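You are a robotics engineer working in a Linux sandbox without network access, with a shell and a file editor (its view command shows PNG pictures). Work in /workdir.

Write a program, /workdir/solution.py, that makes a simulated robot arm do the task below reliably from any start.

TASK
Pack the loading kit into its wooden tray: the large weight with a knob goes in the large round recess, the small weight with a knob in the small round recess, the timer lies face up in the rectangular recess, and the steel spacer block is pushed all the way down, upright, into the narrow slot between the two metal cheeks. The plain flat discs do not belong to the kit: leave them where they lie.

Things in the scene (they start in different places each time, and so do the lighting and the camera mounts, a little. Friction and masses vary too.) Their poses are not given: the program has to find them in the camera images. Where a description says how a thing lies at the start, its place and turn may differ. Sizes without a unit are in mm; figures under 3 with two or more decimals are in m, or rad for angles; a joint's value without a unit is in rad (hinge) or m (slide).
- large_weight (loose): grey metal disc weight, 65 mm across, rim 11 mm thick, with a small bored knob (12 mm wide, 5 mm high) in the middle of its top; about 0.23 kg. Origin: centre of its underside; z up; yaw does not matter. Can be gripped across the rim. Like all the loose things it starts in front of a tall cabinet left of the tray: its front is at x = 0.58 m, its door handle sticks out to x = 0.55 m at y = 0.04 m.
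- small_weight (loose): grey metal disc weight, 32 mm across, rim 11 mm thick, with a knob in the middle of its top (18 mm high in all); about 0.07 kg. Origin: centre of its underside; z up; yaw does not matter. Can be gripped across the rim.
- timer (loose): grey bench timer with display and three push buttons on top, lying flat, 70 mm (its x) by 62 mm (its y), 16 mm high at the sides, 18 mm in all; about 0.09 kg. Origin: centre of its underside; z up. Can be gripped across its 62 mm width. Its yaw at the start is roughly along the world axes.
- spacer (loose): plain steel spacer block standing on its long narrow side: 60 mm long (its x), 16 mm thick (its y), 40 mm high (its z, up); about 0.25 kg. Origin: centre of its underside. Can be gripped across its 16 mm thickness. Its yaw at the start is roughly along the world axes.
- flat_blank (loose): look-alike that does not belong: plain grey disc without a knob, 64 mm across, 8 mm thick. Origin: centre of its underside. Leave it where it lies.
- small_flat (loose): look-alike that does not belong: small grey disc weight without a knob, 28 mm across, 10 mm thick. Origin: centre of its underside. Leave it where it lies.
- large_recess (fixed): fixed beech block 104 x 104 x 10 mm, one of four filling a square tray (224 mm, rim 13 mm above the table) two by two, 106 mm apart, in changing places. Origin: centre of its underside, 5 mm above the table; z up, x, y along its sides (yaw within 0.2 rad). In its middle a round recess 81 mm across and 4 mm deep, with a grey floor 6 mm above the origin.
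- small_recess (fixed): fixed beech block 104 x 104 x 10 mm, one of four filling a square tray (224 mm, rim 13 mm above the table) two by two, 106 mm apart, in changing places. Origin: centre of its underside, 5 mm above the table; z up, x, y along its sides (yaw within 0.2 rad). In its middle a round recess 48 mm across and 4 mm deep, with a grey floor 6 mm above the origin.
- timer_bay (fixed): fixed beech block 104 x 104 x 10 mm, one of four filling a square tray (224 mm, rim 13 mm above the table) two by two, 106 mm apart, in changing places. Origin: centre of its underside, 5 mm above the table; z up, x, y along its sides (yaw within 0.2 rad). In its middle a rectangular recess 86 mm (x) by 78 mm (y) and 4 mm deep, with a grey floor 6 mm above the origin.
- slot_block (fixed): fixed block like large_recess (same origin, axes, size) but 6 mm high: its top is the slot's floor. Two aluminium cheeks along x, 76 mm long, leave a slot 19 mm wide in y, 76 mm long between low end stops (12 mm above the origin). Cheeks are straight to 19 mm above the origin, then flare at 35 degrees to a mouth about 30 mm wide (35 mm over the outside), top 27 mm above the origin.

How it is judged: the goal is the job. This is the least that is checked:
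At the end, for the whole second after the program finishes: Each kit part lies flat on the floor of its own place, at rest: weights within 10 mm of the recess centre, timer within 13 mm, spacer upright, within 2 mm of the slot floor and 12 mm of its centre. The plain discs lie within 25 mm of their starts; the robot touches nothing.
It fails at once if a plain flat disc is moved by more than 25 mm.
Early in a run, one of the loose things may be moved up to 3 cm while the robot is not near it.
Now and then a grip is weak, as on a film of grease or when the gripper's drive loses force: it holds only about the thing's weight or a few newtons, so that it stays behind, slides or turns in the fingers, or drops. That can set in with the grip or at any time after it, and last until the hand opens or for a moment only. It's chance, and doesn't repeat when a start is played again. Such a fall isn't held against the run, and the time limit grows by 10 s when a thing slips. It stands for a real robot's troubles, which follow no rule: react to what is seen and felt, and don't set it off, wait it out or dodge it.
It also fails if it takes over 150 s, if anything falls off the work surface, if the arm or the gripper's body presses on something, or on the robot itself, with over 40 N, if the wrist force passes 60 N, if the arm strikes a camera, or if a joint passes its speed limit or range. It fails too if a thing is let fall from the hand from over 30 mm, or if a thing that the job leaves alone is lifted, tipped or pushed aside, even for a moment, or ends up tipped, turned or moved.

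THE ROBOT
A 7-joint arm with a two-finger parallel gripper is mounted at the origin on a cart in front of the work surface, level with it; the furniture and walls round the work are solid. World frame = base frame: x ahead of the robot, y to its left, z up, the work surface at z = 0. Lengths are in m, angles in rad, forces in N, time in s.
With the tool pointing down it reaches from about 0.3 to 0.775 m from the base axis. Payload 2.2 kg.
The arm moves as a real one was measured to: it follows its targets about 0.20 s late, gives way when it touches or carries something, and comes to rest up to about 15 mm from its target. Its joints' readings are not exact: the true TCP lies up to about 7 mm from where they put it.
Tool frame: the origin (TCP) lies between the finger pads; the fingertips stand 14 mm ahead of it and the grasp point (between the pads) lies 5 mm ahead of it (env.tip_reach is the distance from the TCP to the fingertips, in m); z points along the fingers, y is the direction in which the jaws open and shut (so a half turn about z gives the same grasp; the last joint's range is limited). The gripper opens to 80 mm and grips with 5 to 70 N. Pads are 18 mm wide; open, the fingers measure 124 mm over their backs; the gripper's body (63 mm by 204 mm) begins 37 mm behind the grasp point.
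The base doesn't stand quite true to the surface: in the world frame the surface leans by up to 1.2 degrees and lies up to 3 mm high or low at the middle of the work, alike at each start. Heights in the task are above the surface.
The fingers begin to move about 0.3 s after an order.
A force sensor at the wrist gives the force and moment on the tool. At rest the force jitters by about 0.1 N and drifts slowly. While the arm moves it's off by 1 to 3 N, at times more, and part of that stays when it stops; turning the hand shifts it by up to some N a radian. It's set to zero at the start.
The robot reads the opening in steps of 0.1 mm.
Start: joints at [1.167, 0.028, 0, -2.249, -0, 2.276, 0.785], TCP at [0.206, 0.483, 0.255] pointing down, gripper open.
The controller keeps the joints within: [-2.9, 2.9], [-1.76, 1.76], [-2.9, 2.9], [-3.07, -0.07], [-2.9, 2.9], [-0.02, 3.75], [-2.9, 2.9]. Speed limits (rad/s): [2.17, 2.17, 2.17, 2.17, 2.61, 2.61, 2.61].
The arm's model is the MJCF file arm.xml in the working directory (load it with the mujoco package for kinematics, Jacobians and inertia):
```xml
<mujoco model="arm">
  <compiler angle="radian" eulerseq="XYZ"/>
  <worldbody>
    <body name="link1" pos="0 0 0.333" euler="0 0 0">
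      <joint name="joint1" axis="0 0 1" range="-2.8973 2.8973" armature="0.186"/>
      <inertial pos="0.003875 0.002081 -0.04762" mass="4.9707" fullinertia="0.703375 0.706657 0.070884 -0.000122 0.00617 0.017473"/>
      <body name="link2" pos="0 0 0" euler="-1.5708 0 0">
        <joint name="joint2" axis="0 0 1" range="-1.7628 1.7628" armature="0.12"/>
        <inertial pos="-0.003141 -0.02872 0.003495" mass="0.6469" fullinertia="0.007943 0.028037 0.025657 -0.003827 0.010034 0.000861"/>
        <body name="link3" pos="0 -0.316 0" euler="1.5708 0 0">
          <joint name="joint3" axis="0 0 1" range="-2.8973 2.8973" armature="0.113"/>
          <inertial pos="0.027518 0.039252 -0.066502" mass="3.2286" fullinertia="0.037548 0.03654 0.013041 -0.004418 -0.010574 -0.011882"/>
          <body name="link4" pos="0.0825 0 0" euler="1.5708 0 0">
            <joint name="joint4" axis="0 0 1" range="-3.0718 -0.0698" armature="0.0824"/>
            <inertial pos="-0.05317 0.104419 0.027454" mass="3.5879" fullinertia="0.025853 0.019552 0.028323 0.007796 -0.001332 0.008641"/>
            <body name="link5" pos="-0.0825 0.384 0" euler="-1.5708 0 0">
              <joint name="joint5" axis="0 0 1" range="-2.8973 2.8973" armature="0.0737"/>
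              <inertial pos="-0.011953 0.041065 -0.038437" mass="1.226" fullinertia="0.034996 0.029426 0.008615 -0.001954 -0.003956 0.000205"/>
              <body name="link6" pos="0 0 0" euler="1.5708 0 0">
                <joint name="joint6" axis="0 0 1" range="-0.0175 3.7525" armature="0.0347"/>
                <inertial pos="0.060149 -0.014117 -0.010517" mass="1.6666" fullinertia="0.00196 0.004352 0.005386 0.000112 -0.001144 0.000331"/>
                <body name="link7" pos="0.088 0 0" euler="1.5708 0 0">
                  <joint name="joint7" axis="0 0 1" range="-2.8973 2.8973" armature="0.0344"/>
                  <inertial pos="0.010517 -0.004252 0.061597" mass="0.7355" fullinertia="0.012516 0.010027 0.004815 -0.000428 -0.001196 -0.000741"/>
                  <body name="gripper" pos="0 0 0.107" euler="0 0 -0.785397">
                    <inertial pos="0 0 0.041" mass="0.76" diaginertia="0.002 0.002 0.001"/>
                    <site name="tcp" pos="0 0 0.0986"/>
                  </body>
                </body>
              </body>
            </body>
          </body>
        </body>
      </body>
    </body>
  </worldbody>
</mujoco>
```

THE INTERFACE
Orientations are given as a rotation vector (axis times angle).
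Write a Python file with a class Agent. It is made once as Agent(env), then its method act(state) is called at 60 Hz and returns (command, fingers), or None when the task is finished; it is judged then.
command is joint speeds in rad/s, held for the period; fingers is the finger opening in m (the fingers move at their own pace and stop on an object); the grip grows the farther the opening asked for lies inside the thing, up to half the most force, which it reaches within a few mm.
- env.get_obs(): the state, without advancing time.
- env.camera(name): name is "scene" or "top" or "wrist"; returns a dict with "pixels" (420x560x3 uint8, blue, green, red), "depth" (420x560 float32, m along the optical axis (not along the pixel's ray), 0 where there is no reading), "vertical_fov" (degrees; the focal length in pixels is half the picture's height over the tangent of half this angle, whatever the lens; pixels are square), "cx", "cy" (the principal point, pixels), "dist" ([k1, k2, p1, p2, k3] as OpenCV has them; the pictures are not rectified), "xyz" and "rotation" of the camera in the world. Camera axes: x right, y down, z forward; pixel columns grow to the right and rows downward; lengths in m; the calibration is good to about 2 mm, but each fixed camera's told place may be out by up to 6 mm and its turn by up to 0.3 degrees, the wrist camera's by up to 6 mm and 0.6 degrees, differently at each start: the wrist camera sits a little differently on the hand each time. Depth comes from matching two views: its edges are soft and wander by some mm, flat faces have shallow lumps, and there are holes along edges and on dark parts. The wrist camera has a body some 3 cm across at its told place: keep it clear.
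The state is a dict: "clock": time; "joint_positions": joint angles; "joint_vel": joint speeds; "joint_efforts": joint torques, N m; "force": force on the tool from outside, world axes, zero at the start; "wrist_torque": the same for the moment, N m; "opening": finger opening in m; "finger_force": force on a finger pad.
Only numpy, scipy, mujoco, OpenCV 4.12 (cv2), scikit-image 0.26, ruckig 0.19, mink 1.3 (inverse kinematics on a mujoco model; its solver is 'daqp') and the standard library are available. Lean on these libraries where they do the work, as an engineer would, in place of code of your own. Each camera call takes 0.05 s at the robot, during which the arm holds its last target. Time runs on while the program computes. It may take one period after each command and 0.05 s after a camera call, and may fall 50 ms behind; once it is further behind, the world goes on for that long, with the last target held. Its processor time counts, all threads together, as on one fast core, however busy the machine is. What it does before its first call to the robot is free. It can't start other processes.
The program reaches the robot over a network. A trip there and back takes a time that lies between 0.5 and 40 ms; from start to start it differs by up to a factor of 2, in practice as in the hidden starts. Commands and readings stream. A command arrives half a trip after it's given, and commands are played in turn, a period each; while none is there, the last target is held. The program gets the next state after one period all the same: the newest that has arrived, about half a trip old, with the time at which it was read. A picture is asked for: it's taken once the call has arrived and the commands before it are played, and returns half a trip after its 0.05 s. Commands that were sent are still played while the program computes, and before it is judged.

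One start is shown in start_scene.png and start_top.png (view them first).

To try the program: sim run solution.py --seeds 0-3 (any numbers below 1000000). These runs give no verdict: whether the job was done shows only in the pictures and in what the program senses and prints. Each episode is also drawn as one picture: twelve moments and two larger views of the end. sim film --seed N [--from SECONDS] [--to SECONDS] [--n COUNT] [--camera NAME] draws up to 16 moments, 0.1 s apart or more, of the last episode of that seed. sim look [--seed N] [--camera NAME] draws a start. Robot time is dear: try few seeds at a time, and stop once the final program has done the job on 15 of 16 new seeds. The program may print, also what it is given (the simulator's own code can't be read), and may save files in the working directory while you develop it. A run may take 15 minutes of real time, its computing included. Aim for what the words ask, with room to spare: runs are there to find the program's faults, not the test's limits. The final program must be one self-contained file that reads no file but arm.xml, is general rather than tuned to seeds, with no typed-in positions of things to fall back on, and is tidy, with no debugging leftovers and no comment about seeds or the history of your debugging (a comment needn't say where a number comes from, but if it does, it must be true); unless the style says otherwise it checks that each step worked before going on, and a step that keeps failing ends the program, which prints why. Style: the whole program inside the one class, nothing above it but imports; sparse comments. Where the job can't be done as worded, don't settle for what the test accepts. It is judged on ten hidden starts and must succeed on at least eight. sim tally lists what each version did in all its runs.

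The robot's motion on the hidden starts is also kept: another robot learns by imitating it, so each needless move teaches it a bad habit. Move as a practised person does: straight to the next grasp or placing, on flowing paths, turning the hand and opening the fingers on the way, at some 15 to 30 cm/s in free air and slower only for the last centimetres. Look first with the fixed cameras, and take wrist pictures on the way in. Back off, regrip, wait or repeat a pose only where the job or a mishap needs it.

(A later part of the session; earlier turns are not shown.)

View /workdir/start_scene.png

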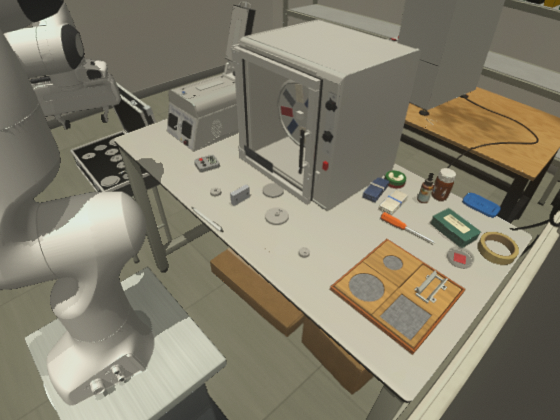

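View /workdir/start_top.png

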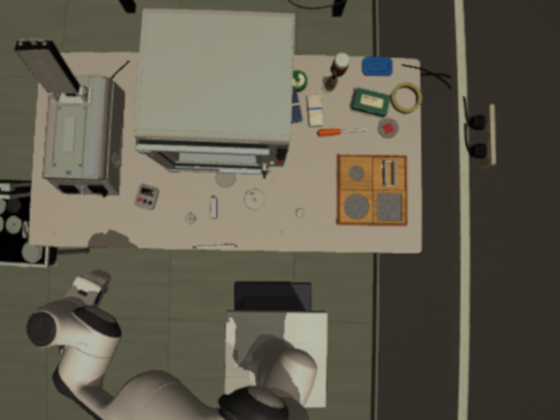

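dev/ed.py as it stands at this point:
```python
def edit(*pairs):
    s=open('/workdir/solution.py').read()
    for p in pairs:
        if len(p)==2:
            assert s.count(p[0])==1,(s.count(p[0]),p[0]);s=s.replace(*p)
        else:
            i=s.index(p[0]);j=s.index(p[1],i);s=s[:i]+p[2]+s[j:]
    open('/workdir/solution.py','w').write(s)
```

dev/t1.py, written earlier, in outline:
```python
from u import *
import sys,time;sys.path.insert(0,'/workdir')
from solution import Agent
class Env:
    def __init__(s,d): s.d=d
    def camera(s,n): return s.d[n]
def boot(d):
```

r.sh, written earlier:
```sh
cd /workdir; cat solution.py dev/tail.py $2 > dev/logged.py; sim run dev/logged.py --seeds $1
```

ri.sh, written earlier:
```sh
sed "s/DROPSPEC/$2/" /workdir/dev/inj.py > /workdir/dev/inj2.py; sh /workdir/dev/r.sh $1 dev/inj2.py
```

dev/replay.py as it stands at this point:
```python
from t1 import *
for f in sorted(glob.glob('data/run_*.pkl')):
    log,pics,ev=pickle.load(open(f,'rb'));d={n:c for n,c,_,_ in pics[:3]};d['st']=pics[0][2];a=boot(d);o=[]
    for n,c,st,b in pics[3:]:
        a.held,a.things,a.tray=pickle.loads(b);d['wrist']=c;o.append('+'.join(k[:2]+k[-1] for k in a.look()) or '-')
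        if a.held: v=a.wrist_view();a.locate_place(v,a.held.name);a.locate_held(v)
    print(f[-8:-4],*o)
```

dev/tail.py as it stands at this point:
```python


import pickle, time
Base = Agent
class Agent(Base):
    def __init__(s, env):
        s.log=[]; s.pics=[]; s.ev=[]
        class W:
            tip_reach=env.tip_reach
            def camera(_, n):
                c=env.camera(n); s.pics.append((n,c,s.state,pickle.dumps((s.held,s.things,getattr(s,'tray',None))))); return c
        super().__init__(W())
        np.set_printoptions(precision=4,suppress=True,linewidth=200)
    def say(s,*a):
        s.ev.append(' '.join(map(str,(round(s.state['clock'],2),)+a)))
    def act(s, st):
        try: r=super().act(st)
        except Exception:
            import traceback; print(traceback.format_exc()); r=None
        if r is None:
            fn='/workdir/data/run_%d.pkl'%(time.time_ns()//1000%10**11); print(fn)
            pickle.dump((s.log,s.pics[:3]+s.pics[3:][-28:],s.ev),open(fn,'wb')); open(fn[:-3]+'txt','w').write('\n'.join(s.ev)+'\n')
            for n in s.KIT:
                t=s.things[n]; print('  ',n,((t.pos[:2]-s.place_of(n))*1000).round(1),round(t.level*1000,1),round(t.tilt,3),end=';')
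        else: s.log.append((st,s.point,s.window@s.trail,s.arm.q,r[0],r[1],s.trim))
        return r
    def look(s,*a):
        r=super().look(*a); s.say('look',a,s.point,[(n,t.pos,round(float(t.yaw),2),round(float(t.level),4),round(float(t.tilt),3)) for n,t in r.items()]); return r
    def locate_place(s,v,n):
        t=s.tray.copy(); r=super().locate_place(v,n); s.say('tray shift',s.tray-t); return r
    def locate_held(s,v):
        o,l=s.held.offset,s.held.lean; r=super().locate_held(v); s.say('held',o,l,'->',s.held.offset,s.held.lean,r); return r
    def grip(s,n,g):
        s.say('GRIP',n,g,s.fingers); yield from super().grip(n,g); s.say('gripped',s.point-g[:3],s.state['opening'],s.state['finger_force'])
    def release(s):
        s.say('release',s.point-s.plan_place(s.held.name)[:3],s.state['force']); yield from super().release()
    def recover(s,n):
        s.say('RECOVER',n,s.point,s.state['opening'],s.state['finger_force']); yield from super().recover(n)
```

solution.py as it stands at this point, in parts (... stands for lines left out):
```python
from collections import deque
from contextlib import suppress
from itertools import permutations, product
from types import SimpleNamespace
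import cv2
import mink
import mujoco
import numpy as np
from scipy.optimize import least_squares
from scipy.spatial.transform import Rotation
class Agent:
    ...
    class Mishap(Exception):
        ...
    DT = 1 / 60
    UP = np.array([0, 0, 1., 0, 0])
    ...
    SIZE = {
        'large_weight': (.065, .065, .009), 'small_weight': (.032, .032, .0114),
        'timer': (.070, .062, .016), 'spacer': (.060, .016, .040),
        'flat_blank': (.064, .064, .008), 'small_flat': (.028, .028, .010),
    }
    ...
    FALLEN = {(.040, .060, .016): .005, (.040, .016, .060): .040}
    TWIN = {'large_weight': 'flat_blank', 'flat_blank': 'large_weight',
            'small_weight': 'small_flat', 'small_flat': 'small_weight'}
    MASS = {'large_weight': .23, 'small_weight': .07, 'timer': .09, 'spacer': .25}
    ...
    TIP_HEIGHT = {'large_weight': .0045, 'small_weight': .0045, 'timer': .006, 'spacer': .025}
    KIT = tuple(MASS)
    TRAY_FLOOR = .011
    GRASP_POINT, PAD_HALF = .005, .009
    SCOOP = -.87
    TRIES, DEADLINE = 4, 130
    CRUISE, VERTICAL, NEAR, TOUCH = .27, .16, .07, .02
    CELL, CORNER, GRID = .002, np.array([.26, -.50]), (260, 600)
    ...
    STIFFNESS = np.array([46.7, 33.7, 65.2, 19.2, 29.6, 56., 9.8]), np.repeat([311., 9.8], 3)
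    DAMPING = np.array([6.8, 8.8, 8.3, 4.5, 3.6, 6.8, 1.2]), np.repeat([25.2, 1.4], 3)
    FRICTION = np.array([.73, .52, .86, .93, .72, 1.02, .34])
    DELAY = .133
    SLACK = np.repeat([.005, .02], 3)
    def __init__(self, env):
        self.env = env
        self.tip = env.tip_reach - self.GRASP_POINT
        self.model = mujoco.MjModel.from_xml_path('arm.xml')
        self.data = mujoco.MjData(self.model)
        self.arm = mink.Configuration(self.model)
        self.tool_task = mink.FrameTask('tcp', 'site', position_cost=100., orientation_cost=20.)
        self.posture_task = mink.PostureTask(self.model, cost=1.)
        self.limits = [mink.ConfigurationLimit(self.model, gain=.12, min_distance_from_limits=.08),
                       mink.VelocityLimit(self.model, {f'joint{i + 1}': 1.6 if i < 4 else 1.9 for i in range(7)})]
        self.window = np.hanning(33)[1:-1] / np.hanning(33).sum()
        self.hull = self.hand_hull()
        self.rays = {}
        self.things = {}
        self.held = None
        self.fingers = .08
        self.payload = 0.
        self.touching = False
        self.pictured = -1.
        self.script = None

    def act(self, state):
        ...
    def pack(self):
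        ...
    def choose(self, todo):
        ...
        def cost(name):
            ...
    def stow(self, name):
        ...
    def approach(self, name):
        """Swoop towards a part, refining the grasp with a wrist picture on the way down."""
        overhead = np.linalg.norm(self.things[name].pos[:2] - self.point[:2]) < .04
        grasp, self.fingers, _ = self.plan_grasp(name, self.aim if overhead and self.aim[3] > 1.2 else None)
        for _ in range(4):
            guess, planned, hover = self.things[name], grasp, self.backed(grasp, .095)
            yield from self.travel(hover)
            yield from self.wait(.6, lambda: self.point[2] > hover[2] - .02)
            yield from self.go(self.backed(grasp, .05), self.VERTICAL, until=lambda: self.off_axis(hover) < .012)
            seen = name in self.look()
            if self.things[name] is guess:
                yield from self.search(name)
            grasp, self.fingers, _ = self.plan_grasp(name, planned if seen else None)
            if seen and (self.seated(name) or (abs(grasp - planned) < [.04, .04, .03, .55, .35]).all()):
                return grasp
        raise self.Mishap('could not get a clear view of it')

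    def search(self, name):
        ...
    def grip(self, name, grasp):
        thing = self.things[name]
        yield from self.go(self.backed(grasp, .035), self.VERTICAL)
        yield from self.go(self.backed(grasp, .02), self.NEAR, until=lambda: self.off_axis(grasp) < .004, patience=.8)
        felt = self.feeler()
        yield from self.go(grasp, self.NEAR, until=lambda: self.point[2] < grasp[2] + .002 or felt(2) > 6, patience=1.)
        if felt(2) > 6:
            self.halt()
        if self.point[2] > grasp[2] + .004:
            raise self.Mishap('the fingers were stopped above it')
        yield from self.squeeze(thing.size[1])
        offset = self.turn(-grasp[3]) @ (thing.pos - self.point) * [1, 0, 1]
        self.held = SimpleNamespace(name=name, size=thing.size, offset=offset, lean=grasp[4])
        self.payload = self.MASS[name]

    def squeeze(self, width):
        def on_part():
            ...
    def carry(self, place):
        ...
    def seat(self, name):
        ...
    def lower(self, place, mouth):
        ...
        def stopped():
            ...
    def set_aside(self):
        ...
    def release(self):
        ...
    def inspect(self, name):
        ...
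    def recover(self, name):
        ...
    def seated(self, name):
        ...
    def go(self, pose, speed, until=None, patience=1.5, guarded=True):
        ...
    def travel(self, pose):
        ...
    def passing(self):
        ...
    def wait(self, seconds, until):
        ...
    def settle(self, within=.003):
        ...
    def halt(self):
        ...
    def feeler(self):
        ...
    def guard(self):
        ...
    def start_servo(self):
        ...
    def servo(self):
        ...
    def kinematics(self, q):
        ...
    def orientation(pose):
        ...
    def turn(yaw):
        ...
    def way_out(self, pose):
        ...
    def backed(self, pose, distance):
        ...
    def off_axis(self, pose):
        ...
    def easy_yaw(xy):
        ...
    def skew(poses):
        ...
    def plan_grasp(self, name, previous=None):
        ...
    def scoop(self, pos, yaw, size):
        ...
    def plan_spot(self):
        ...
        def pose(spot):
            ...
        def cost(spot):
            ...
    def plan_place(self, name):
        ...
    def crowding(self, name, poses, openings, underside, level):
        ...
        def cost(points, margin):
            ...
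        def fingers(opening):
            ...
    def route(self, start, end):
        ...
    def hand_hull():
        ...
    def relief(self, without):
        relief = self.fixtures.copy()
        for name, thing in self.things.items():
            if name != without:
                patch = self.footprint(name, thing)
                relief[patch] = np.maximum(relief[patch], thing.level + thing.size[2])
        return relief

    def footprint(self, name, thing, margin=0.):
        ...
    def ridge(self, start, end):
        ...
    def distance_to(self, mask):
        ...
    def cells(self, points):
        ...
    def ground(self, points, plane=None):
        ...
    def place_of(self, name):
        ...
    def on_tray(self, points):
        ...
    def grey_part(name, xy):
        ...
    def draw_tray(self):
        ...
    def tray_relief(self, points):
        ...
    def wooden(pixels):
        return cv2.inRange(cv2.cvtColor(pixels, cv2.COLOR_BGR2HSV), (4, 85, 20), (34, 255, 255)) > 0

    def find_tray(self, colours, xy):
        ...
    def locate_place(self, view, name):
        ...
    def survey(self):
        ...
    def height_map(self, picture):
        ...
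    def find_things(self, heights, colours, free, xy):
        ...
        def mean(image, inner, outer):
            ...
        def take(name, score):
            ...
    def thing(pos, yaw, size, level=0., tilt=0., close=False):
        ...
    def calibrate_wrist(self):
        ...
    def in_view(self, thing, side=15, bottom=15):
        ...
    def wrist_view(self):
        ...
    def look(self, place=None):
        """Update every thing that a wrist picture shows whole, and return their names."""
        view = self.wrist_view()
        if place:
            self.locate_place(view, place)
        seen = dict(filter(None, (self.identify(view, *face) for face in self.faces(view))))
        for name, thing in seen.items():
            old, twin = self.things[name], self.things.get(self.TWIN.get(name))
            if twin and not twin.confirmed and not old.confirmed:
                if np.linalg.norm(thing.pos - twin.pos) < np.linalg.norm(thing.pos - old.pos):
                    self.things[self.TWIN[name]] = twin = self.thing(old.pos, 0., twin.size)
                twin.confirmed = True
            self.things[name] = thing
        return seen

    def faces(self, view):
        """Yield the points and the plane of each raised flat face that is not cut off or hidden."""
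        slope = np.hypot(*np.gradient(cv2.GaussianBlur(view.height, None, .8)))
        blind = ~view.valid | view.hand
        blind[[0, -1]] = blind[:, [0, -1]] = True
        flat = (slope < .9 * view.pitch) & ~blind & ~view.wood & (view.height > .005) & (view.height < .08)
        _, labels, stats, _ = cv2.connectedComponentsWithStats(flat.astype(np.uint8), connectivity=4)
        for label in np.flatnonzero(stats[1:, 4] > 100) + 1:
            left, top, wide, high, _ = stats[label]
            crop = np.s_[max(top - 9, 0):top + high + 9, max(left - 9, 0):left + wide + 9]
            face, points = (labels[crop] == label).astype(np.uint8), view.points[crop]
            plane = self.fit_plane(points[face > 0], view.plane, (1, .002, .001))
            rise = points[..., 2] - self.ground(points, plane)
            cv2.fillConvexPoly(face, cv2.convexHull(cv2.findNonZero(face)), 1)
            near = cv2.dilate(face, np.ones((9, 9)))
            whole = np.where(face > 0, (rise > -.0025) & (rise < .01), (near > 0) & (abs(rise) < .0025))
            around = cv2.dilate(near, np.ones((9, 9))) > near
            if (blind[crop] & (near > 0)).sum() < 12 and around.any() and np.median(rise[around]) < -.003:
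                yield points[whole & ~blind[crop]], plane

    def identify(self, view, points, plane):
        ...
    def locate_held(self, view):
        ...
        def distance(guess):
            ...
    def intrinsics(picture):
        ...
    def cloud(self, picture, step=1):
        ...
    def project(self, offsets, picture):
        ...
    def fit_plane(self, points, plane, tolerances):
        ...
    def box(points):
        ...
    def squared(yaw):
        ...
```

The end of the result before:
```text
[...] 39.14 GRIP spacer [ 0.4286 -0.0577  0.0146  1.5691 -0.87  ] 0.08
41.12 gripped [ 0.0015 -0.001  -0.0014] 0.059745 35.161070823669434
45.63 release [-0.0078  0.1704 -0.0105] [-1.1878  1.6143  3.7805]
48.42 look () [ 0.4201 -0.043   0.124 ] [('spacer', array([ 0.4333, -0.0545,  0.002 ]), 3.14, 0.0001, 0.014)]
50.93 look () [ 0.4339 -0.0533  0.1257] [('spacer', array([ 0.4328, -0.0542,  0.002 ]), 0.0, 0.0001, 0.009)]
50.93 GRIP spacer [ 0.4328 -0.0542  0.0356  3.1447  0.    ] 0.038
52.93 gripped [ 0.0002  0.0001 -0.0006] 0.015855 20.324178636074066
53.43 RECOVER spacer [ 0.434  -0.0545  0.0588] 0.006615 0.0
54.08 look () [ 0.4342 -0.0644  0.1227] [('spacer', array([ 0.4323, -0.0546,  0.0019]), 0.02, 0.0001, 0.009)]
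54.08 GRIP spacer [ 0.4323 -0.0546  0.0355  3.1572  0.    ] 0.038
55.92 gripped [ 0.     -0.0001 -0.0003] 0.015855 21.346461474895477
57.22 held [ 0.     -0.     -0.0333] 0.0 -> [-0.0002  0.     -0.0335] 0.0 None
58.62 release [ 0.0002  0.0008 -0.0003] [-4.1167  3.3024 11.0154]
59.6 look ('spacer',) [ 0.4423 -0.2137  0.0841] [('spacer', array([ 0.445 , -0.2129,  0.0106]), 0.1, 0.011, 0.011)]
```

```bash
cd /workdir; cat > dev/e8.py <<'E'
from ed import edit
edit(("self.aim if overhead and self.aim[3] > 1.2 else None","self.aim if overhead and name in self.TWIN else None"),
("        relief = self.fixtures.copy()\n","        relief = np.maximum(self.fixtures, self.nearby * ~self.footprint(without, self.things[without], .005))\n"),
("        self.things = {}\n","        self.things = {}\n        self.nearby = np.zeros(self.GRID)\n"),
("        seen = dict(filter(None, (self.identify(view, *face) for face in self.faces(view))))\n",
"""        slope = np.hypot(*np.gradient(cv2.GaussianBlur(view.height, None, .8)))
        blind = ~view.valid | view.hand
        blind[[0, -1]] = blind[:, [0, -1]] = True
        raised = (slope < .9 * view.pitch) & ~blind & ~view.wood & (view.height > .005) & (view.height < .08)
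        self.nearby = np.zeros(self.GRID)
        self.nearby[tuple(self.cells(view.points[raised]).T)] = view.height[raised]
        seen = dict(filter(None, (self.identify(view, *face) for face in self.faces(view, raised, blind))))
"""),
("    def faces(self, view):","        for label in",'''    def faces(self, view, raised, blind):
        """Yield the points and the plane of each raised flat face that is not cut off or hidden."""
        _, labels, stats, _ = cv2.connectedComponentsWithStats(raised.astype(np.uint8), connectivity=4)
'''),
("        self.payload = self.MASS[name]\n","        self.payload = self.MASS[name]\n        self.nearby[self.footprint(name, thing, .005)] = 0\n"),
)
E
python3 dev/e8.py; cat > dev/sat.py <<'E'
from t1 import *
for f in sorted(glob.glob('data/run_*.pkl')):
    log,pics,ev=pickle.load(open(f,'rb'))
    if len(pics)<8: continue
    d={n:c for n,c,_,_ in pics[:3]};d['st']=pics[0][2];a=boot(d);T=[];W=[];o=[]
    def add(P,h,px,tol):
        hsv=cv2.cvtColor(px,cv2.COLOR_BGR2HSV);r=a.tray_relief(P);e=lambda m:cv2.erode(m.astype(np.uint8),np.ones((5,5)))>0
        return hsv[e((r==0)&(abs(h)<tol)&(P[...,0]<.55)&(P[...,0]>.35))],hsv[e((r==.015)&(abs(h-.015)<tol))]
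    P=a.cloud(d['top']);t,w=add(P,P[...,2]-a.ground(P),d['top']['pixels'],.015)
    for n,c,st,b in pics[3:]:
        a.held,a.things,a.tray=pickle.loads(b);d['wrist']=c;v=a.wrist_view();x,y=add(v.points,v.height,c['pixels'][::2,::2],.001);T.append(x);W.append(y)
    T=np.vstack(T);W=np.vstack(W);pc=np.percentile
    print(f[-8:-4],'top table S',pc(t[:,1],99),'wood S',pc(w[:,1],2),'H',pc(w[:,0],[1,99]),'| wrist',pc(T[:,1],99),pc(W[:,1],1),pc(W[:,0],[1,99]))
E
export OMP_NUM_THREADS=1 OPENBLAS_NUM_THREADS=1; python3 dev/sat.py; python3 dev/replay.py | tail -1 && sh dev/ri.sh 7 "spacer=.33"; cut -c1-200 $(ls -t data/run_*.txt | head -1) | grep -v "tray shift" | sed -n '/INJECT/,$p' | head -40
```

```text
1453 top table S 54.0 wood S 160.0 H [16. 17.] | wrist 47.0 138.0 [16. 19.]
0464 top table S 33.0 wood S 145.0 H [14. 15.] | wrist 24.0 118.0 [15. 17.]
8078 top table S 28.0 wood S 137.0 H [16. 17.] | wrist 30.0 100.0 [17. 24.]
1762 top table S 31.0 wood S 121.0 H [18. 25.] | wrist 30.0 119.0 [16. 21.]
1627 top table S 40.0 wood S 151.0 H [16. 17.] | wrist 32.0 126.0 [16. 20.]
2432 top table S 26.0 wood S 101.0 H [15.91 27.09] | wrist 25.0 104.0 [16. 25.]
4270 top table S 32.0 wood S 143.0 H [16. 19.] | wrist 29.0 124.0 [16. 20.]
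7027 top table S 51.0 wood S 117.0 H [18. 29.] | wrist 54.0 113.0 [15. 26.]
3515 top table S 41.0 wood S 124.0 H [19. 25.] | wrist 42.0 111.0 [17. 25.]
6897 top table S 32.0 wood S 143.0 H [16. 19.] | wrist 29.0 124.0 [16. 20.]
1153 top table S 32.0 wood S 143.0 H [16. 19.] | wrist 33.0 125.0 [16. 20.]
2665 top table S 36.0 wood S 141.86 H [15. 18.] | wrist 30.0 129.0 [15. 18.]
2665 smt smt+tir - tir lat+smt - lat smt - smt spr - spr spr spr spr spr spr - spr
seed 7: ran (57.06 s, 0.29 s of it while the program computed)
  peaks (forces smoothed over 0.04 s; joint_speed as a share of its limit): {'wrist_N': 8.95, 'joint_speed': 0.61}
  printed:
    spacer: it slipped out of the fingers
    All four parts were seen lying in their places.
    /workdir/data/run_17536413591.pkl
       large_weight [3.6 0.7] 11.0 0.001;   small_weight [ 2.1 -1.5] 10.9 0.029;   timer [ 2.5 -0.9] 11.2 0.008;   spacer [ 1.6 -0.4] 11.1 0.004;
seed 7 drawn, picture: /workdir/pics/film_27_7.png
1 run
29.79 INJECT spacer
30.52 RECOVER spacer [0.4598 0.1374 0.0954] 0.006825 0.0
31.38 look () [0.4609 0.1263 0.1227] [('spacer', array([0.4251, 0.1812, 0.0045]), 2.7, 0.0001, 0.017), ('small_flat', array([0.5135, 0.0314, 0.0028]), 0.05, -0.0, 0.005)]
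32.16 look () [0.4318 0.1713 0.1343] [('spacer', array([0.4254, 0.1815, 0.005 ]), 2.72, 0.0001, 0.011)]
32.16 GRIP spacer [0.4254 0.1815 0.0536 2.72   0.    ] 0.038
34.05 gripped [-0.0003 -0.0001 -0.0002] 0.015960000000000002 34.294829964637756
36.98 release [-0.0309  0.4961 -0.0046] [-1.1341 -1.3456  6.293 ]
39.58 look () [0.422  0.1304 0.124 ] [('flat_blank', array([0.5025, 0.2053, 0.0016]), 0.7, 0.0001, 0.003), ('spacer', array([0.429 , 0.1701, 0.0015]), 1.54, 0.0, 0.017)]
39.58 GRIP spacer [ 0.4288  0.1651  0.039   1.5448 -0.87  ] 0.038
41.42 gripped [ 0.0004 -0.      0.0001] 0.015855 34.876962304115295
46.08 release [-0.0246  0.4776 -0.0057] [-0.5704 -0.3077  3.9974]
48.28 look () [0.4295 0.1614 0.1214] [('flat_blank', array([0.5042, 0.212 , 0.0054]), 2.4, 0.0, 0.001), ('spacer', array([0.4321, 0.1487, 0.0044]), 1.57, 0.0001, 0.007)]
48.28 GRIP spacer [0.4321 0.1487 0.038  1.5682 0.    ] 0.038
50.12 gripped [ 0.0001 -0.0003 -0.0002] 0.01575 35.01328110694885
52.52 held [ 0.0003  0.     -0.0334] 0.0 -> [-0.0008  0.     -0.0336] 0.0 None
53.92 release [ 0.      0.0003 -0.0001] [-2.104   1.2069  3.6252]
54.9 look ('spacer',) [ 0.4611 -0.3211  0.0838] [('spacer', array([ 0.464 , -0.3211,  0.0094]), 3.04, 0.0111, 0.004)]
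```

```bash
cd /workdir; sed -i 's/(4, 85, 20), (34, 255, 255)/(4, 79, 20), (38, 255, 255)/' solution.py; sed -n 1,385p solution.py; awk 'length>120{print FILENAME": "FNR": "length}' solution.py; wc -l solution.py
```

```text
from collections import deque
from contextlib import suppress
from itertools import permutations, product
from types import SimpleNamespace

import cv2
import mink
import mujoco
import numpy as np
from scipy.optimize import least_squares
from scipy.spatial.transform import Rotation


class Agent:
    """Packs the loading kit into its tray.

    A hand pose is (x, y, z, yaw, lean) of the grasp point. The hand works near yaw = pi, which keeps
    its camera away from the cabinet; a positive lean tips it about the jaw axis towards the camera.
    """

    class Mishap(Exception):
        pass

    DT = 1 / 60
    UP = np.array([0, 0, 1., 0, 0])
    # Length, width and height of the top face as the wrist camera sees it.
    SIZE = {
        'large_weight': (.065, .065, .009), 'small_weight': (.032, .032, .0114),
        'timer': (.070, .062, .016), 'spacer': (.060, .016, .040),
        'flat_blank': (.064, .064, .008), 'small_flat': (.028, .028, .010),
    }
    # A dropped spacer on its side or on its end, each with the fingertip height for lifting it.
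    FALLEN = {(.040, .060, .016): .005, (.040, .016, .060): .040}
    TWIN = {'large_weight': 'flat_blank', 'flat_blank': 'large_weight',
            'small_weight': 'small_flat', 'small_flat': 'small_weight'}
    MASS = {'large_weight': .23, 'small_weight': .07, 'timer': .09, 'spacer': .25}
    # Fingertip height over a part's underside: above the edge of its recess, or the cheeks.
    TIP_HEIGHT = {'large_weight': .0045, 'small_weight': .0045, 'timer': .006, 'spacer': .025}
    KIT = tuple(MASS)
    TRAY_FLOOR = .011
    GRASP_POINT, PAD_HALF = .005, .009
    SCOOP = -.87
    TRIES, DEADLINE = 4, 130

    CRUISE, VERTICAL, NEAR, TOUCH = .27, .16, .07, .02
    CELL, CORNER, GRID = .002, np.array([.26, -.50]), (260, 600)

    # The arm's servo, fitted to recorded motions: per joint, then tool translation and rotation.
    STIFFNESS = np.array([46.7, 33.7, 65.2, 19.2, 29.6, 56., 9.8]), np.repeat([311., 9.8], 3)
    DAMPING = np.array([6.8, 8.8, 8.3, 4.5, 3.6, 6.8, 1.2]), np.repeat([25.2, 1.4], 3)
    FRICTION = np.array([.73, .52, .86, .93, .72, 1.02, .34])
    DELAY = .133
    SLACK = np.repeat([.005, .02], 3)

    def __init__(self, env):
        self.env = env
        self.tip = env.tip_reach - self.GRASP_POINT
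        self.model = mujoco.MjModel.from_xml_path('arm.xml')
        self.data = mujoco.MjData(self.model)
        self.arm = mink.Configuration(self.model)
        self.tool_task = mink.FrameTask('tcp', 'site', position_cost=100., orientation_cost=20.)
        self.posture_task = mink.PostureTask(self.model, cost=1.)
        self.limits = [mink.ConfigurationLimit(self.model, gain=.12, min_distance_from_limits=.08),
                       mink.VelocityLimit(self.model, {f'joint{i + 1}': 1.6 if i < 4 else 1.9 for i in range(7)})]
        self.window = np.hanning(33)[1:-1] / np.hanning(33).sum()
        self.hull = self.hand_hull()
        self.rays = {}
        self.things = {}
        self.nearby = np.zeros(self.GRID)
        self.held = None
        self.fingers = .08
        self.payload = 0.
        self.touching = False
        self.pictured = -1.
        self.script = None

    def act(self, state):
        self.state = state
        self.point, self.axes = self.kinematics(state['joint_positions'])
        if self.script is None:
            self.start_servo()
            self.script = self.pack()
        self.forces.append(state['force'][2])
        try:
            next(self.script)
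        except StopIteration:
            return None
        return self.servo(), self.fingers

    # ---- The job

    def pack(self):
        for attempt in range(3):
            try:
                self.calibrate_wrist()
                self.survey()
                break
            except self.Mishap as why:
                if attempt == 2:
                    print(f'Stopped: {why}')
                    return
        todo, failures, name = list(self.KIT), dict.fromkeys(self.KIT, 0), None
        while todo:
            name = name if name in todo else self.choose(todo)
            try:
                yield from self.stow(name)
                todo.remove(name)
            except self.Mishap as why:
                print(f'{name}: {why}')
                failures[name] += 1
                yield from self.recover(name)
                if failures[name] == self.TRIES or self.state['clock'] > self.DEADLINE:
                    print(f'Stopped: {name} failed {failures[name]} times; not packed: {", ".join(todo)}')
                    break
            todo += [other for other in self.KIT if other not in todo and not self.seated(other)]
        else:
            print('All four parts were seen lying in their places.')
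        yield from self.settle()

    def choose(self, todo):
        """The nearest part with room to be gripped; the tall spacer would be in the way in the tray."""
        def cost(name):
            doubtful = name == 'small_weight' and not self.things[name].confirmed
            away = np.linalg.norm(self.things[name].pos - self.point)
            return away + .7 * doubtful + 1.4 * (name == 'spacer') + self.plan_grasp(name)[2]
        return min(todo, key=cost)

    def stow(self, name):
        for _ in range(4):
            grasp = yield from self.approach(name)
            if self.seated(name):
                return
            yield from self.grip(name, grasp)
            if self.held.size not in self.FALLEN:
                break
            yield from self.set_aside()
        else:
            raise self.Mishap('it would not stand up')
        yield from self.carry(self.plan_place(name))
        yield from self.seat(name)
        yield from self.release()
        yield from self.inspect(name)

    def approach(self, name):
        """Swoop towards a part, refining the grasp with a wrist picture on the way down."""
        overhead = np.linalg.norm(self.things[name].pos[:2] - self.point[:2]) < .04
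        grasp, self.fingers, _ = self.plan_grasp(name, self.aim if overhead and name in self.TWIN else None)
        for _ in range(4):
            guess, planned, hover = self.things[name], grasp, self.backed(grasp, .095)
            yield from self.travel(hover)
            yield from self.wait(.6, lambda: self.point[2] > hover[2] - .02)
            yield from self.go(self.backed(grasp, .05), self.VERTICAL, until=lambda: self.off_axis(hover) < .012)
            seen = name in self.look()
            if self.things[name] is guess:
                yield from self.search(name)
            grasp, self.fingers, _ = self.plan_grasp(name, planned if seen else None)
            if seen and (self.seated(name) or (abs(grasp - planned) < [.04, .04, .03, .55, .35]).all()):
                return grasp
        raise self.Mishap('could not get a clear view of it')

    def search(self, name):
        x, y, _ = self.things[name].pos
        spots = [(min(x, .46) if y > self.tray[1] + .05 else min(x, .60), y)]
        row = [(.45, side) for side in np.linspace(self.tray[1] - .05, .40, 5)] + [tuple(self.tray[:2] + [.03, -.02])]
        spots += sorted(row, key=lambda spot: np.hypot(spot[0] - x, spot[1] - y))
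        for spot in np.clip(spots, [.38, -.34], [.60, .45]):
            yield from self.travel(np.r_[spot, .19, min(np.pi, self.easy_yaw(spot)), .15])
            yield from self.settle(.02)
            if name in self.look():
                return
        raise self.Mishap('not found on the table')

    def grip(self, name, grasp):
        thing = self.things[name]
        yield from self.go(self.backed(grasp, .035), self.VERTICAL)
        yield from self.go(self.backed(grasp, .02), self.NEAR, until=lambda: self.off_axis(grasp) < .004, patience=.8)
        felt = self.feeler()
        yield from self.go(grasp, self.NEAR, until=lambda: self.point[2] < grasp[2] + .002 or felt(2) > 6, patience=1.)
        if felt(2) > 6:
            self.halt()
        if self.point[2] > grasp[2] + .004:
            raise self.Mishap('the fingers were stopped above it')
        yield from self.squeeze(thing.size[1])
        offset = self.turn(-grasp[3]) @ (thing.pos - self.point) * [1, 0, 1]
        self.held = SimpleNamespace(name=name, size=thing.size, offset=offset, lean=grasp[4])
        self.payload = self.MASS[name]
        self.nearby[self.footprint(name, thing, .005)] = 0

    def squeeze(self, width):
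        def on_part():
            return -.007 < self.state['opening'] - width < .001

        for _ in range(2):
            self.fingers = width - .013
            yield from self.wait(1., lambda: on_part() or self.state['finger_force'] > 15)
            yield from self.wait(.25, lambda: on_part() and self.state['finger_force'] > 15)
            if not on_part():
                raise self.Mishap('the fingers did not close across it')
            if self.state['finger_force'] > 15:
                return
            self.fingers = width + .012
            yield from self.wait(1., lambda: self.state['opening'] > width + .008)
        raise self.Mishap('the grip is too weak')

    def carry(self, place):
        height = self.ground(place) + max(.058, self.ridge(self.aim, place) + .025) - self.held.offset[2]
        yield from self.go(self.backed(self.aim, max(height - self.aim[2], .02)), self.VERTICAL)
        hover = np.r_[place[:2], height, place[3:]]
        yield from self.travel(hover)
        gate = place + self.UP * (.03 if self.held.name == 'spacer' else .02)
        yield from self.go(gate, self.NEAR, until=lambda: np.linalg.norm(self.point[:2] - place[:2]) < .02)

    def seat(self, name):
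        for _ in range(3):
            view = self.wrist_view()
            self.locate_place(view, name)
            self.locate_held(view)
            place = self.plan_place(name)
            if abs(place[4] - self.aim[4]) > .1:
                yield from self.go(place + self.UP * .04, self.NEAR)
            if (yield from self.lower(place, .022 if name == 'spacer' else .010)):
                return
            yield from self.go(place + self.UP * .045, self.NEAR)
            yield from self.settle()
        raise self.Mishap('it would not go down into its place')

    def lower(self, place, mouth):
        """Line the held part up above a pose and lower it until it is felt to rest; true if it is down."""
        def stopped():
            return felt(6) > 12 or self.point[2] < place[2] + .0015 and (felt(1) > 4 or felt(4) > 1.3)

        yield from self.go(place + self.UP * mouth, self.NEAR * 1.4)
        yield from self.wait(.8, lambda: np.linalg.norm(self.point[:2] - place[:2]) < .005)
        felt = self.feeler()
        self.touching = True
        yield from self.go(place + self.UP * .004, self.NEAR * .7, until=stopped, patience=0)
        yield from self.go(place - self.UP * .008, self.TOUCH, until=stopped, patience=.4)
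        self.halt()
        self.touching = self.point[2] < place[2] + .003
        return self.touching

    def set_aside(self):
        """Put the held part on a clear patch of table, standing a scooped-up spacer upright."""
        held = self.held
        if held.lean == self.SCOOP:
            x, _, z = held.offset + [0, 0, held.size[2] / 2]
            held.size, held.lean = held.size[::-1], held.lean + np.pi / 2
            held.offset = np.array([z, 0, -x - held.size[2] / 2])
        spot = self.plan_spot()
        yield from self.carry(spot)
        yield from self.lower(spot, .012)
        yield from self.release()
        thing = self.things[held.name]
        if thing.size not in self.FALLEN and thing.size[0] < thing.size[1]:
            thing.size, thing.yaw = self.SIZE[held.name], thing.yaw + np.pi / 2
        yield from self.go(self.backed(self.aim, .08), self.VERTICAL)

    def release(self):
        held, self.held, self.payload = self.held, None, 0.
        pos = self.point + self.turn(self.aim[3]) @ held.offset
        self.things[held.name] = self.thing(pos, self.aim[3], held.size)
        self.things[held.name].confirmed = True
        width = self.state['opening']
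        self.fingers = min(width + .014, .08)
        yield from self.wait(1., lambda: self.state['opening'] > min(width + .002, .079))
        self.touching = False

    def inspect(self, name):
        thing = self.things[name]
        clear = self.point[2] + .035
        yield from self.go(self.backed(self.aim, .10), self.VERTICAL, patience=.5,
                           until=lambda: self.in_view(thing) and self.point[2] > clear)
        for _ in range(2):
            if name in self.look(name):
                break
            yield from self.settle()
        if not self.seated(name):
            raise self.Mishap('it is not lying properly in its place')

    def recover(self, name):
        """Leave the hand open and empty above the table; a part still held is first put down."""
        if self.held:
            with suppress(self.Mishap):
                yield from self.go(self.aim + self.UP * .03, self.NEAR, guarded=False)
                yield from self.set_aside()
        if self.held:
            floor = np.r_[self.aim[:2], self.ground(self.aim), self.aim[3:]]
            yield from self.go(floor, self.TOUCH, until=lambda: self.state['force'][2] > 4, guarded=False)
            self.halt()
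            yield from self.release()
        self.touching = False
        self.things[name].fresh = False
        self.fingers = min(max(self.things[name].size[1], self.state['opening']) + .015, .08)
        if self.state['finger_force'] > .2:
            yield from self.wait(1., lambda: self.state['opening'] > self.fingers - .008)
        rise = self.ground(self.aim[:2]) + .11 - self.aim[2]
        yield from self.go(self.backed(self.aim, max(rise, 0)), self.VERTICAL, guarded=False)

    def seated(self, name):
        thing = self.things[name]
        off = np.linalg.norm(thing.pos[:2] - self.place_of(name))
        return (thing.fresh and thing.size == self.SIZE[name] and off < .014
                and abs(thing.level - self.TRAY_FLOOR) < .0015 and thing.tilt * thing.size[0] < .0025)

    # ---- Motion

    def go(self, pose, speed, until=None, patience=1.5, guarded=True):
        """Draw the aim to a pose. The arm trails it smoothly, so that successive moves blend."""
        while not (until and until()):
            step = pose - self.aim
            ticks = max(np.linalg.norm(step[:3]) / speed, np.hypot(step[3] / 1.3, step[4] / .6)) / self.DT
            ticks *= max(1, np.abs(self.speed[:6]).max() / 1.1) ** 2
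            self.aim = self.aim + step / max(ticks, 1)
            yield
            if guarded:
                self.guard()
            if ticks <= 1:
                patience -= self.DT
                if until is None or patience < 0:
                    return

    def travel(self, pose):
        for via in self.route(self.aim, pose):
            while not np.allclose(self.aim, via):
                yield from self.go(via, self.CRUISE, until=lambda: np.allclose(self.aim, via) or self.passing())
                for thing in self.passing():
                    thing.glanced = True
                    self.look()

    def passing(self):
        """The small discs look alike from afar: name one that can be checked in passing now."""
        pair = [self.things['small_weight'], self.things['small_flat']]
        if any(thing.confirmed for thing in pair):
            return []
        return [thing for thing in pair if not thing.glanced and self.in_view(thing, 45, 190 if self.held else 110)][:1]

    def wait(self, seconds, until):
        for _ in range(round(seconds / self.DT)):
            if until():
                return
            yield

    def settle(self, within=.003):
        yield from self.wait(1., lambda: np.linalg.norm(self.point - self.aim[:3]) < within)

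    def halt(self):
        self.trail[:] = self.aim = self.window @ self.trail
        self.aim[2] = self.point[2]
        self.speed = np.zeros(7)

    def feeler(self):
        """A function giving the rise in upward force from now on that has lasted some readings."""
        before = np.median(self.forces)
        return lambda readings: min(list(self.forces)[-readings:]) - before

    def guard(self):
        if np.linalg.norm(self.state['force']) > (35 if self.touching else 22):
            self.halt()
            raise self.Mishap('the hand ran into something')
        if self.held and self.state['opening'] < self.held.size[1] - .009:
            thing = self.things[self.held.name]
            if np.linalg.norm(thing.pos[:2] - self.point[:2]) > .02:
                thing.pos, thing.level = np.r_[self.point[:2], self.ground(self.point)], 0.
            self.held, self.payload = None, 0.
            raise self.Mishap('it slipped out of the fingers')

    def start_servo(self):
        q = np.array(self.state['joint_positions'])
        self.arm.update(q)
        self.target, self.lead = q, q.copy()
        self.aim = np.r_[self.point, np.arctan2(self.axes[1, 0], self.axes[0, 0]), 0]
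        self.trail = np.tile(self.aim, (len(self.window), 1))
        self.speed, self.slide = np.zeros((2, 7))
        self.error, self.trim = np.zeros((2, 6))
        self.history = deque([np.r_[self.state['clock'] - 1, q]], maxlen=20)
        self.forces = deque([0.], maxlen=15)

    def servo(self):
        now = self.state['clock']
        self.trail = np.vstack([self.trail[1:], self.aim])
        pose = self.window @ self.trail
        axes = self.orientation(pose)
        self.tool_task.set_target(mink.SE3.from_rotation_and_translation(
            mink.SO3.from_matrix(axes), pose[:3] - self.GRASP_POINT * axes[:, 2]))
        # The elbow swings out as the last joint nears its stop, and comes back as the hand moves on.
solution.py: 481: 124
solution.py: 482: 121
solution.py: 558: 122
solution.py: 562: 124
solution.py: 687: 121
solution.py: 696: 121
solution.py: 787: 122
941 solution.py
```

```bash
cd /workdir; cat > dev/probe.py <<'E'

Base = Agent
class Agent(Base):
    def pack(s):
        s.calibrate_wrist(); s.survey()
        for n in ('large_weight','small_weight'):
            g = yield from s.approach(n); f=s.fingers
            for dz in (.002,0,-.0015,-.003):
                yield from s.go(g+s.UP*dz, s.NEAR); yield from s.wait(.7, lambda: False)
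                s.fingers=s.SIZE[n][1]-.013; yield from s.wait(.9, lambda: False)
                print(n, 'tip', round(s.point[2]-s.tip-s.things[n].pos[2],4), s.state['opening'], s.state['finger_force'], s.state['force'])
                s.fingers=f; yield from s.wait(.4, lambda: False)
            yield from s.go(s.backed(g,.09), s.VERTICAL)
E
cat solution.py dev/probe.py > dev/probed.py; sim run dev/probed.py --seeds 8
```

```text
seed 8: ran (23.19 s, 0.14 s of it while the program computed)
  peaks (forces smoothed over 0.04 s; joint_speed as a share of its limit): {'wrist_N': 19.42, 'joint_speed': 0.66}
  printed:
    large_weight tip 0.008 0.051975 0.9674884536577011 [1.0688047  1.31831475 1.97365842]
    large_weight tip 0.0068 0.052395000000000004 15.230307913666365 [ 0.83400725 -3.66739254 14.00006398]
    large_weight tip 0.0066 0.052395000000000004 15.425709422270302 [-1.74533844 -3.62676275 14.50987666]
    large_weight tip 0.0067 0.052395000000000004 15.290355138683935 [-0.99836082 -3.37893142 14.63743313]
    small_weight tip 0.0059 0.029085 34.79605992662982 [ 0.62120388  0.93991045 -0.33330709]
    small_weight tip 0.0041 0.029505 34.72370380462962 [ 0.82652387  0.67558679 -0.38347875]
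    small_weight tip 0.0028 0.029715000000000002 34.6868684454239 [0.80033035 0.58073899 0.03887411]
    small_weight tip 0.0013 0.029820000000000003 34.615636871312745 [ 0.55434195  0.64226382 -0.22638607]
seed 8 drawn, picture: /workdir/pics/film_28_8.png
1 run
```

```bash
cd /workdir; sed -i "s/('large_weight','small_weight')/('large_weight',)/; s/(.002,0,-.0015,-.003)/(-.0045,-.003,-.002,-.001,0,.001)/" dev/probe.py; cat solution.py dev/probe.py > dev/probed.py; sim run dev/probed.py --seeds 8
```

```text
seed 8: ran (16.97 s, 0.14 s of it while the program computed)
  peaks (forces smoothed over 0.04 s; joint_speed as a share of its limit): {'wrist_N': 12.89, 'joint_speed': 0.66}
  printed:
    large_weight tip -0.0001 0.062475 35.000006690388545 [0.38563684 0.16422096 1.15761443]
    large_weight tip 0.0018 0.062055000000000006 34.34921128398855 [1.11487492 1.16316998 0.23113492]
    large_weight tip 0.0029 0.06174 34.33935524535627 [ 0.93563627  0.32821649 -0.43688711]
    large_weight tip 0.0038 0.061425 34.36414338822942 [ 0.96103667  0.57057033 -0.57039066]
    large_weight tip 0.0048 0.0609 34.3931311176857 [ 0.82025966  0.61166035 -0.24676922]
    large_weight tip 0.0084 0.051975 0.886515352117776 [1.3289758  1.31934418 1.57497976]
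seed 8 drawn, picture: /workdir/pics/film_29_8.png
1 run
```

```bash
cd /workdir; cat > dev/e9.py <<'E'
from ed import edit
edit(("    # Fingertip height over a part's","    KIT =","""    # Fingertip height over a part's underside: deep on the thin rims, clear of the cheeks on the spacer.
    TIP_HEIGHT = {'large_weight': .0026, 'small_weight': .0032, 'timer': .005, 'spacer': .025}
"""),
("self.point[2] < place[2] + .0015 and (felt","self.point[2] < place[2] + .0022 and (felt"),
("self.touching = self.point[2] < place[2] + .003\n","self.touching = self.point[2] < place[2] + .0032\n"),
("    DELAY = .133\n","    # The arm's lag behind the smoothed aim, and the largest error that is fed back.\n    DELAY = .133\n"),
("def search(self, name):\n",'def search(self, name):\n        """Look from higher up: where the part was lost, then along the table."""\n'),
)
E
python3 dev/e9.py; awk 'length>120{print FNR": "$0}' solution.py; sh dev/r.sh 0; sh dev/r.sh 10-11; for f in $(ls -t data/run_*.txt | head -3); do grep -E "GRIP|gripped|release|RECOVER|held" $f | cut -c1-120; echo; done
```

```text
483:         if thing.size in self.FALLEN and abs(yaws[0] - np.pi / 2) < .3 and .40 < x < .46 and y < .36 and thing.level < .002:
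484:             poses, effort = np.vstack([poses, np.r_[self.scoop(thing.pos, yaws[0], thing.size), 0]]), np.r_[effort, -1.5]
560:         outline = list(product((-.0315, .0315), np.linspace(-.102, .102, 15))) + list(product((-.01, .01), (-.102, .102)))
564:         wrist = [(.048 * np.cos(a), .048 * np.sin(a), z) for a, z in product(np.arange(16) * np.pi / 8, (-.104, -.2, -.29))]
689:         table = self.distance_to(cv2.morphologyEx(np.isnan(above).astype(np.uint8), cv2.MORPH_OPEN, np.ones((7, 7))) > 0)
698:         bare = cv2.morphologyEx(self.wooden(picture['pixels']).astype(np.uint8), cv2.MORPH_CLOSE, np.ones((45, 45))) == 0
789:         axes = (Rotation.from_rotvec(picture['rotation']) * Rotation.from_rotvec(self.lens['rotation']).inv()).as_matrix()
seed 0: ran (33.44 s, 0.24 s of it while the program computed)
  peaks (forces smoothed over 0.04 s; joint_speed as a share of its limit): {'wrist_N': 5.74, 'joint_speed': 0.74}
  printed:
    All four parts were seen lying in their places.
    /workdir/data/run_18311253400.pkl
       large_weight [ 1.2 -3. ] 11.0 0.002;   small_weight [ 1.7 -0.5] 11.2 0.012;   timer [ 3.5 -0.1] 11.3 0.008;   spacer [ 3.5 -0.7] 11.1 0.007;
seed 0 drawn, picture: /workdir/pics/film_30_0.png
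1 run
seed 10: ran (39.82 s, 0.26 s of it while the program computed)
  peaks (forces smoothed over 0.04 s; joint_speed as a share of its limit): {'wrist_N': 7.52, 'joint_speed': 0.66}
  printed:
    All four parts were seen lying in their places.
    /workdir/data/run_18342222450.pkl
       large_weight [ 3.6 -0. ] 11.0 0.007;   small_weight [ 1.3 -2.8] 11.0 0.031;   timer [ 2.1 -2.7] 11.2 0.007;   spacer [2.5 0.3] 11.0 0.013;
seed 11: ran (34.97 s, 0.25 s of it while the program computed)
  peaks (forces smoothed over 0.04 s; joint_speed as a share of its limit): {'wrist_N': 6.54, 'joint_speed': 0.67}
  printed:
    All four parts were seen lying in their places.
    /workdir/data/run_18342356418.pkl
       large_weight [1.  0.5] 11.0 0.001;   small_weight [-1.3 -1.3] 11.0 0.031;   timer [ 1.6 -0.6] 11.2 0.009;   spacer [1.8 0.1] 10.9 0.002;
seed 10 drawn, picture: /workdir/pics/film_32_10.png
seed 11 drawn, picture: /workdir/pics/film_32_11.png
2 run
2.49 GRIP timer [0.4497 0.1989 0.0191 3.3935 0.    ] 0.08
4.22 gripped [-0.0003 -0.0001 -0.0003] 0.06174 34.98061716556549
6.45 held [-0.0003 -0.     -0.0133] 0.0 -> [-0.0009  0.     -0.0134] 0.0 None
7.82 release [-0.     -0.0016  0.0003] [-1.8159  1.0161  8.6844]
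10.06 GRIP large_weight [ 0.4449 -0.024   0.0137  1.9716  0.    ] 0.08
12.12 gripped [-0.0004  0.0001 -0.0001] 0.06216 35.07448651784216
13.79 held [-0.0003 -0.     -0.0111] 0.0 -> [-0.0011  0.     -0.0117] 0.0 None
14.83 release [-0.0003 -0.0001  0.0003] [-2.9872  0.2696  4.8286]
18.67 GRIP small_weight [0.4171 0.3561 0.0197 2.9916 0.    ] 0.054
20.36 gripped [ 0.0006 -0.001  -0.0007] 0.030975000000000003 20.63190139615301
23.57 held [ 0.0008 -0.     -0.0111] 0.0 -> [-0.0003  0.     -0.0116] 0.0 None
24.79 release [-0.0008 -0.0017  0.0005] [-4.9723 -1.1702 10.6513]
27.11 GRIP spacer [ 0.4325 -0.0762  0.0355  3.2794  0.    ] 0.038
28.89 gripped [-0.0002  0.0005 -0.0002] 0.01575 34.81223523616791
30.66 held [-0.0001  0.     -0.0334] 0.0 -> [-0.0008  0.     -0.0341] 0.0 None
31.89 release [ 0.0006  0.0008 -0.0006] [-3.1701  3.5995 14.0813]

2.34 GRIP large_weight [0.4671 0.3304 0.0175 3.3316 0.    ] 0.08
3.95 gripped [-0.0002 -0.0001 -0.0004] 0.061425 35.194024628781335
7.0 held [-0.0002 -0.     -0.0108] 0.0 -> [-0.0003  0.     -0.0111] 0.0 None
8.28 release [-0.     -0.0013  0.0012] [-4.4928  2.2435 11.6121]
11.58 GRIP timer [0.4716 0.178  0.0178 3.291  0.    ] 0.08
13.31 gripped [ 0.0004 -0.0006 -0.    ] 0.06174 35.026625990867615
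16.09 held [ 0.0003 -0.     -0.0136] 0.0 -> [ 0.0004  0.     -0.0137] 0.0 None
17.04 release [-0.001  -0.0011  0.0003] [-1.2333  1.9455  5.8808]
20.94 GRIP small_weight [0.4267 0.2579 0.0173 2.9916 0.    ] 0.054
22.62 gripped [-0.0002 -0.     -0.0004] 0.03045 35.21053546112853
25.19 held [-0.0002 -0.     -0.0114] 0.0 -> [-0.0006  0.     -0.0115] 0.0 None
26.11 release [-0.0014 -0.0023  0.001 ] [-7.1917  0.1326 15.8174]
30.02 GRIP spacer [0.4895 0.4152 0.044  3.0802 0.5   ] 0.038
31.73 gripped [0.0004 0.0001 0.0001] 0.015855 22.059771716594696
35.63 held [ 0.0004  0.     -0.0356] 0.5 -> [ 0.0013  0.     -0.036 ] 0.5 None
36.95 release [ 0.0003 -0.     -0.0006] [-2.1247  0.6098  3.2376]

2.44 GRIP timer [0.4976 0.3794 0.0212 3.3215 0.    ] 0.08
4.08 gripped [-0.0004 -0.0001 -0.0006] 0.06174 35.06507635116577
7.38 held [-0.0004 -0.     -0.013 ] 0.0 -> [-0.0003  0.     -0.0177] 0.0 None
8.67 release [ 0.002   0.002  -0.0002] [-4.1624  0.7116  9.5473]
11.7 GRIP large_weight [0.4796 0.1005 0.0145 2.9916 0.    ] 0.08
13.35 gripped [-0.0003  0.0004 -0.0003] 0.061425 34.62702903809259
15.45 held [-0.0004  0.     -0.0109] 0.0 -> [-0.0008  0.     -0.0107] 0.0 None
16.47 release [-0.0008 -0.002   0.0011] [-4.4774 -0.1797  8.1738]
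18.63 GRIP spacer [ 0.432  -0.0879  0.035   3.3049  0.    ] 0.038
20.28 gripped [ 0.0002  0.0007 -0.0002] 0.015855 22.574460804462433
21.45 held [ 0.0004  0.     -0.0334] 0.0 -> [ 0.0007  0.     -0.0335] 0.0 None
22.63 release [ 0.0002  0.0001 -0.0004] [-1.5152 -0.7436  2.5148]
25.27 GRIP small_weight [0.5388 0.0596 0.0182 2.9916 0.5   ] 0.054
27.07 gripped [0.0002 0.0002 0.0002] 0.030345 35.25874551583911
29.39 held [ 0.0002  0.     -0.0139] 0.5 -> [-0.0006  0.     -0.0147] 0.5 None
30.56 release [ 0.      0.0003 -0.0005] [-1.8084 -0.0736  2.9258]
```

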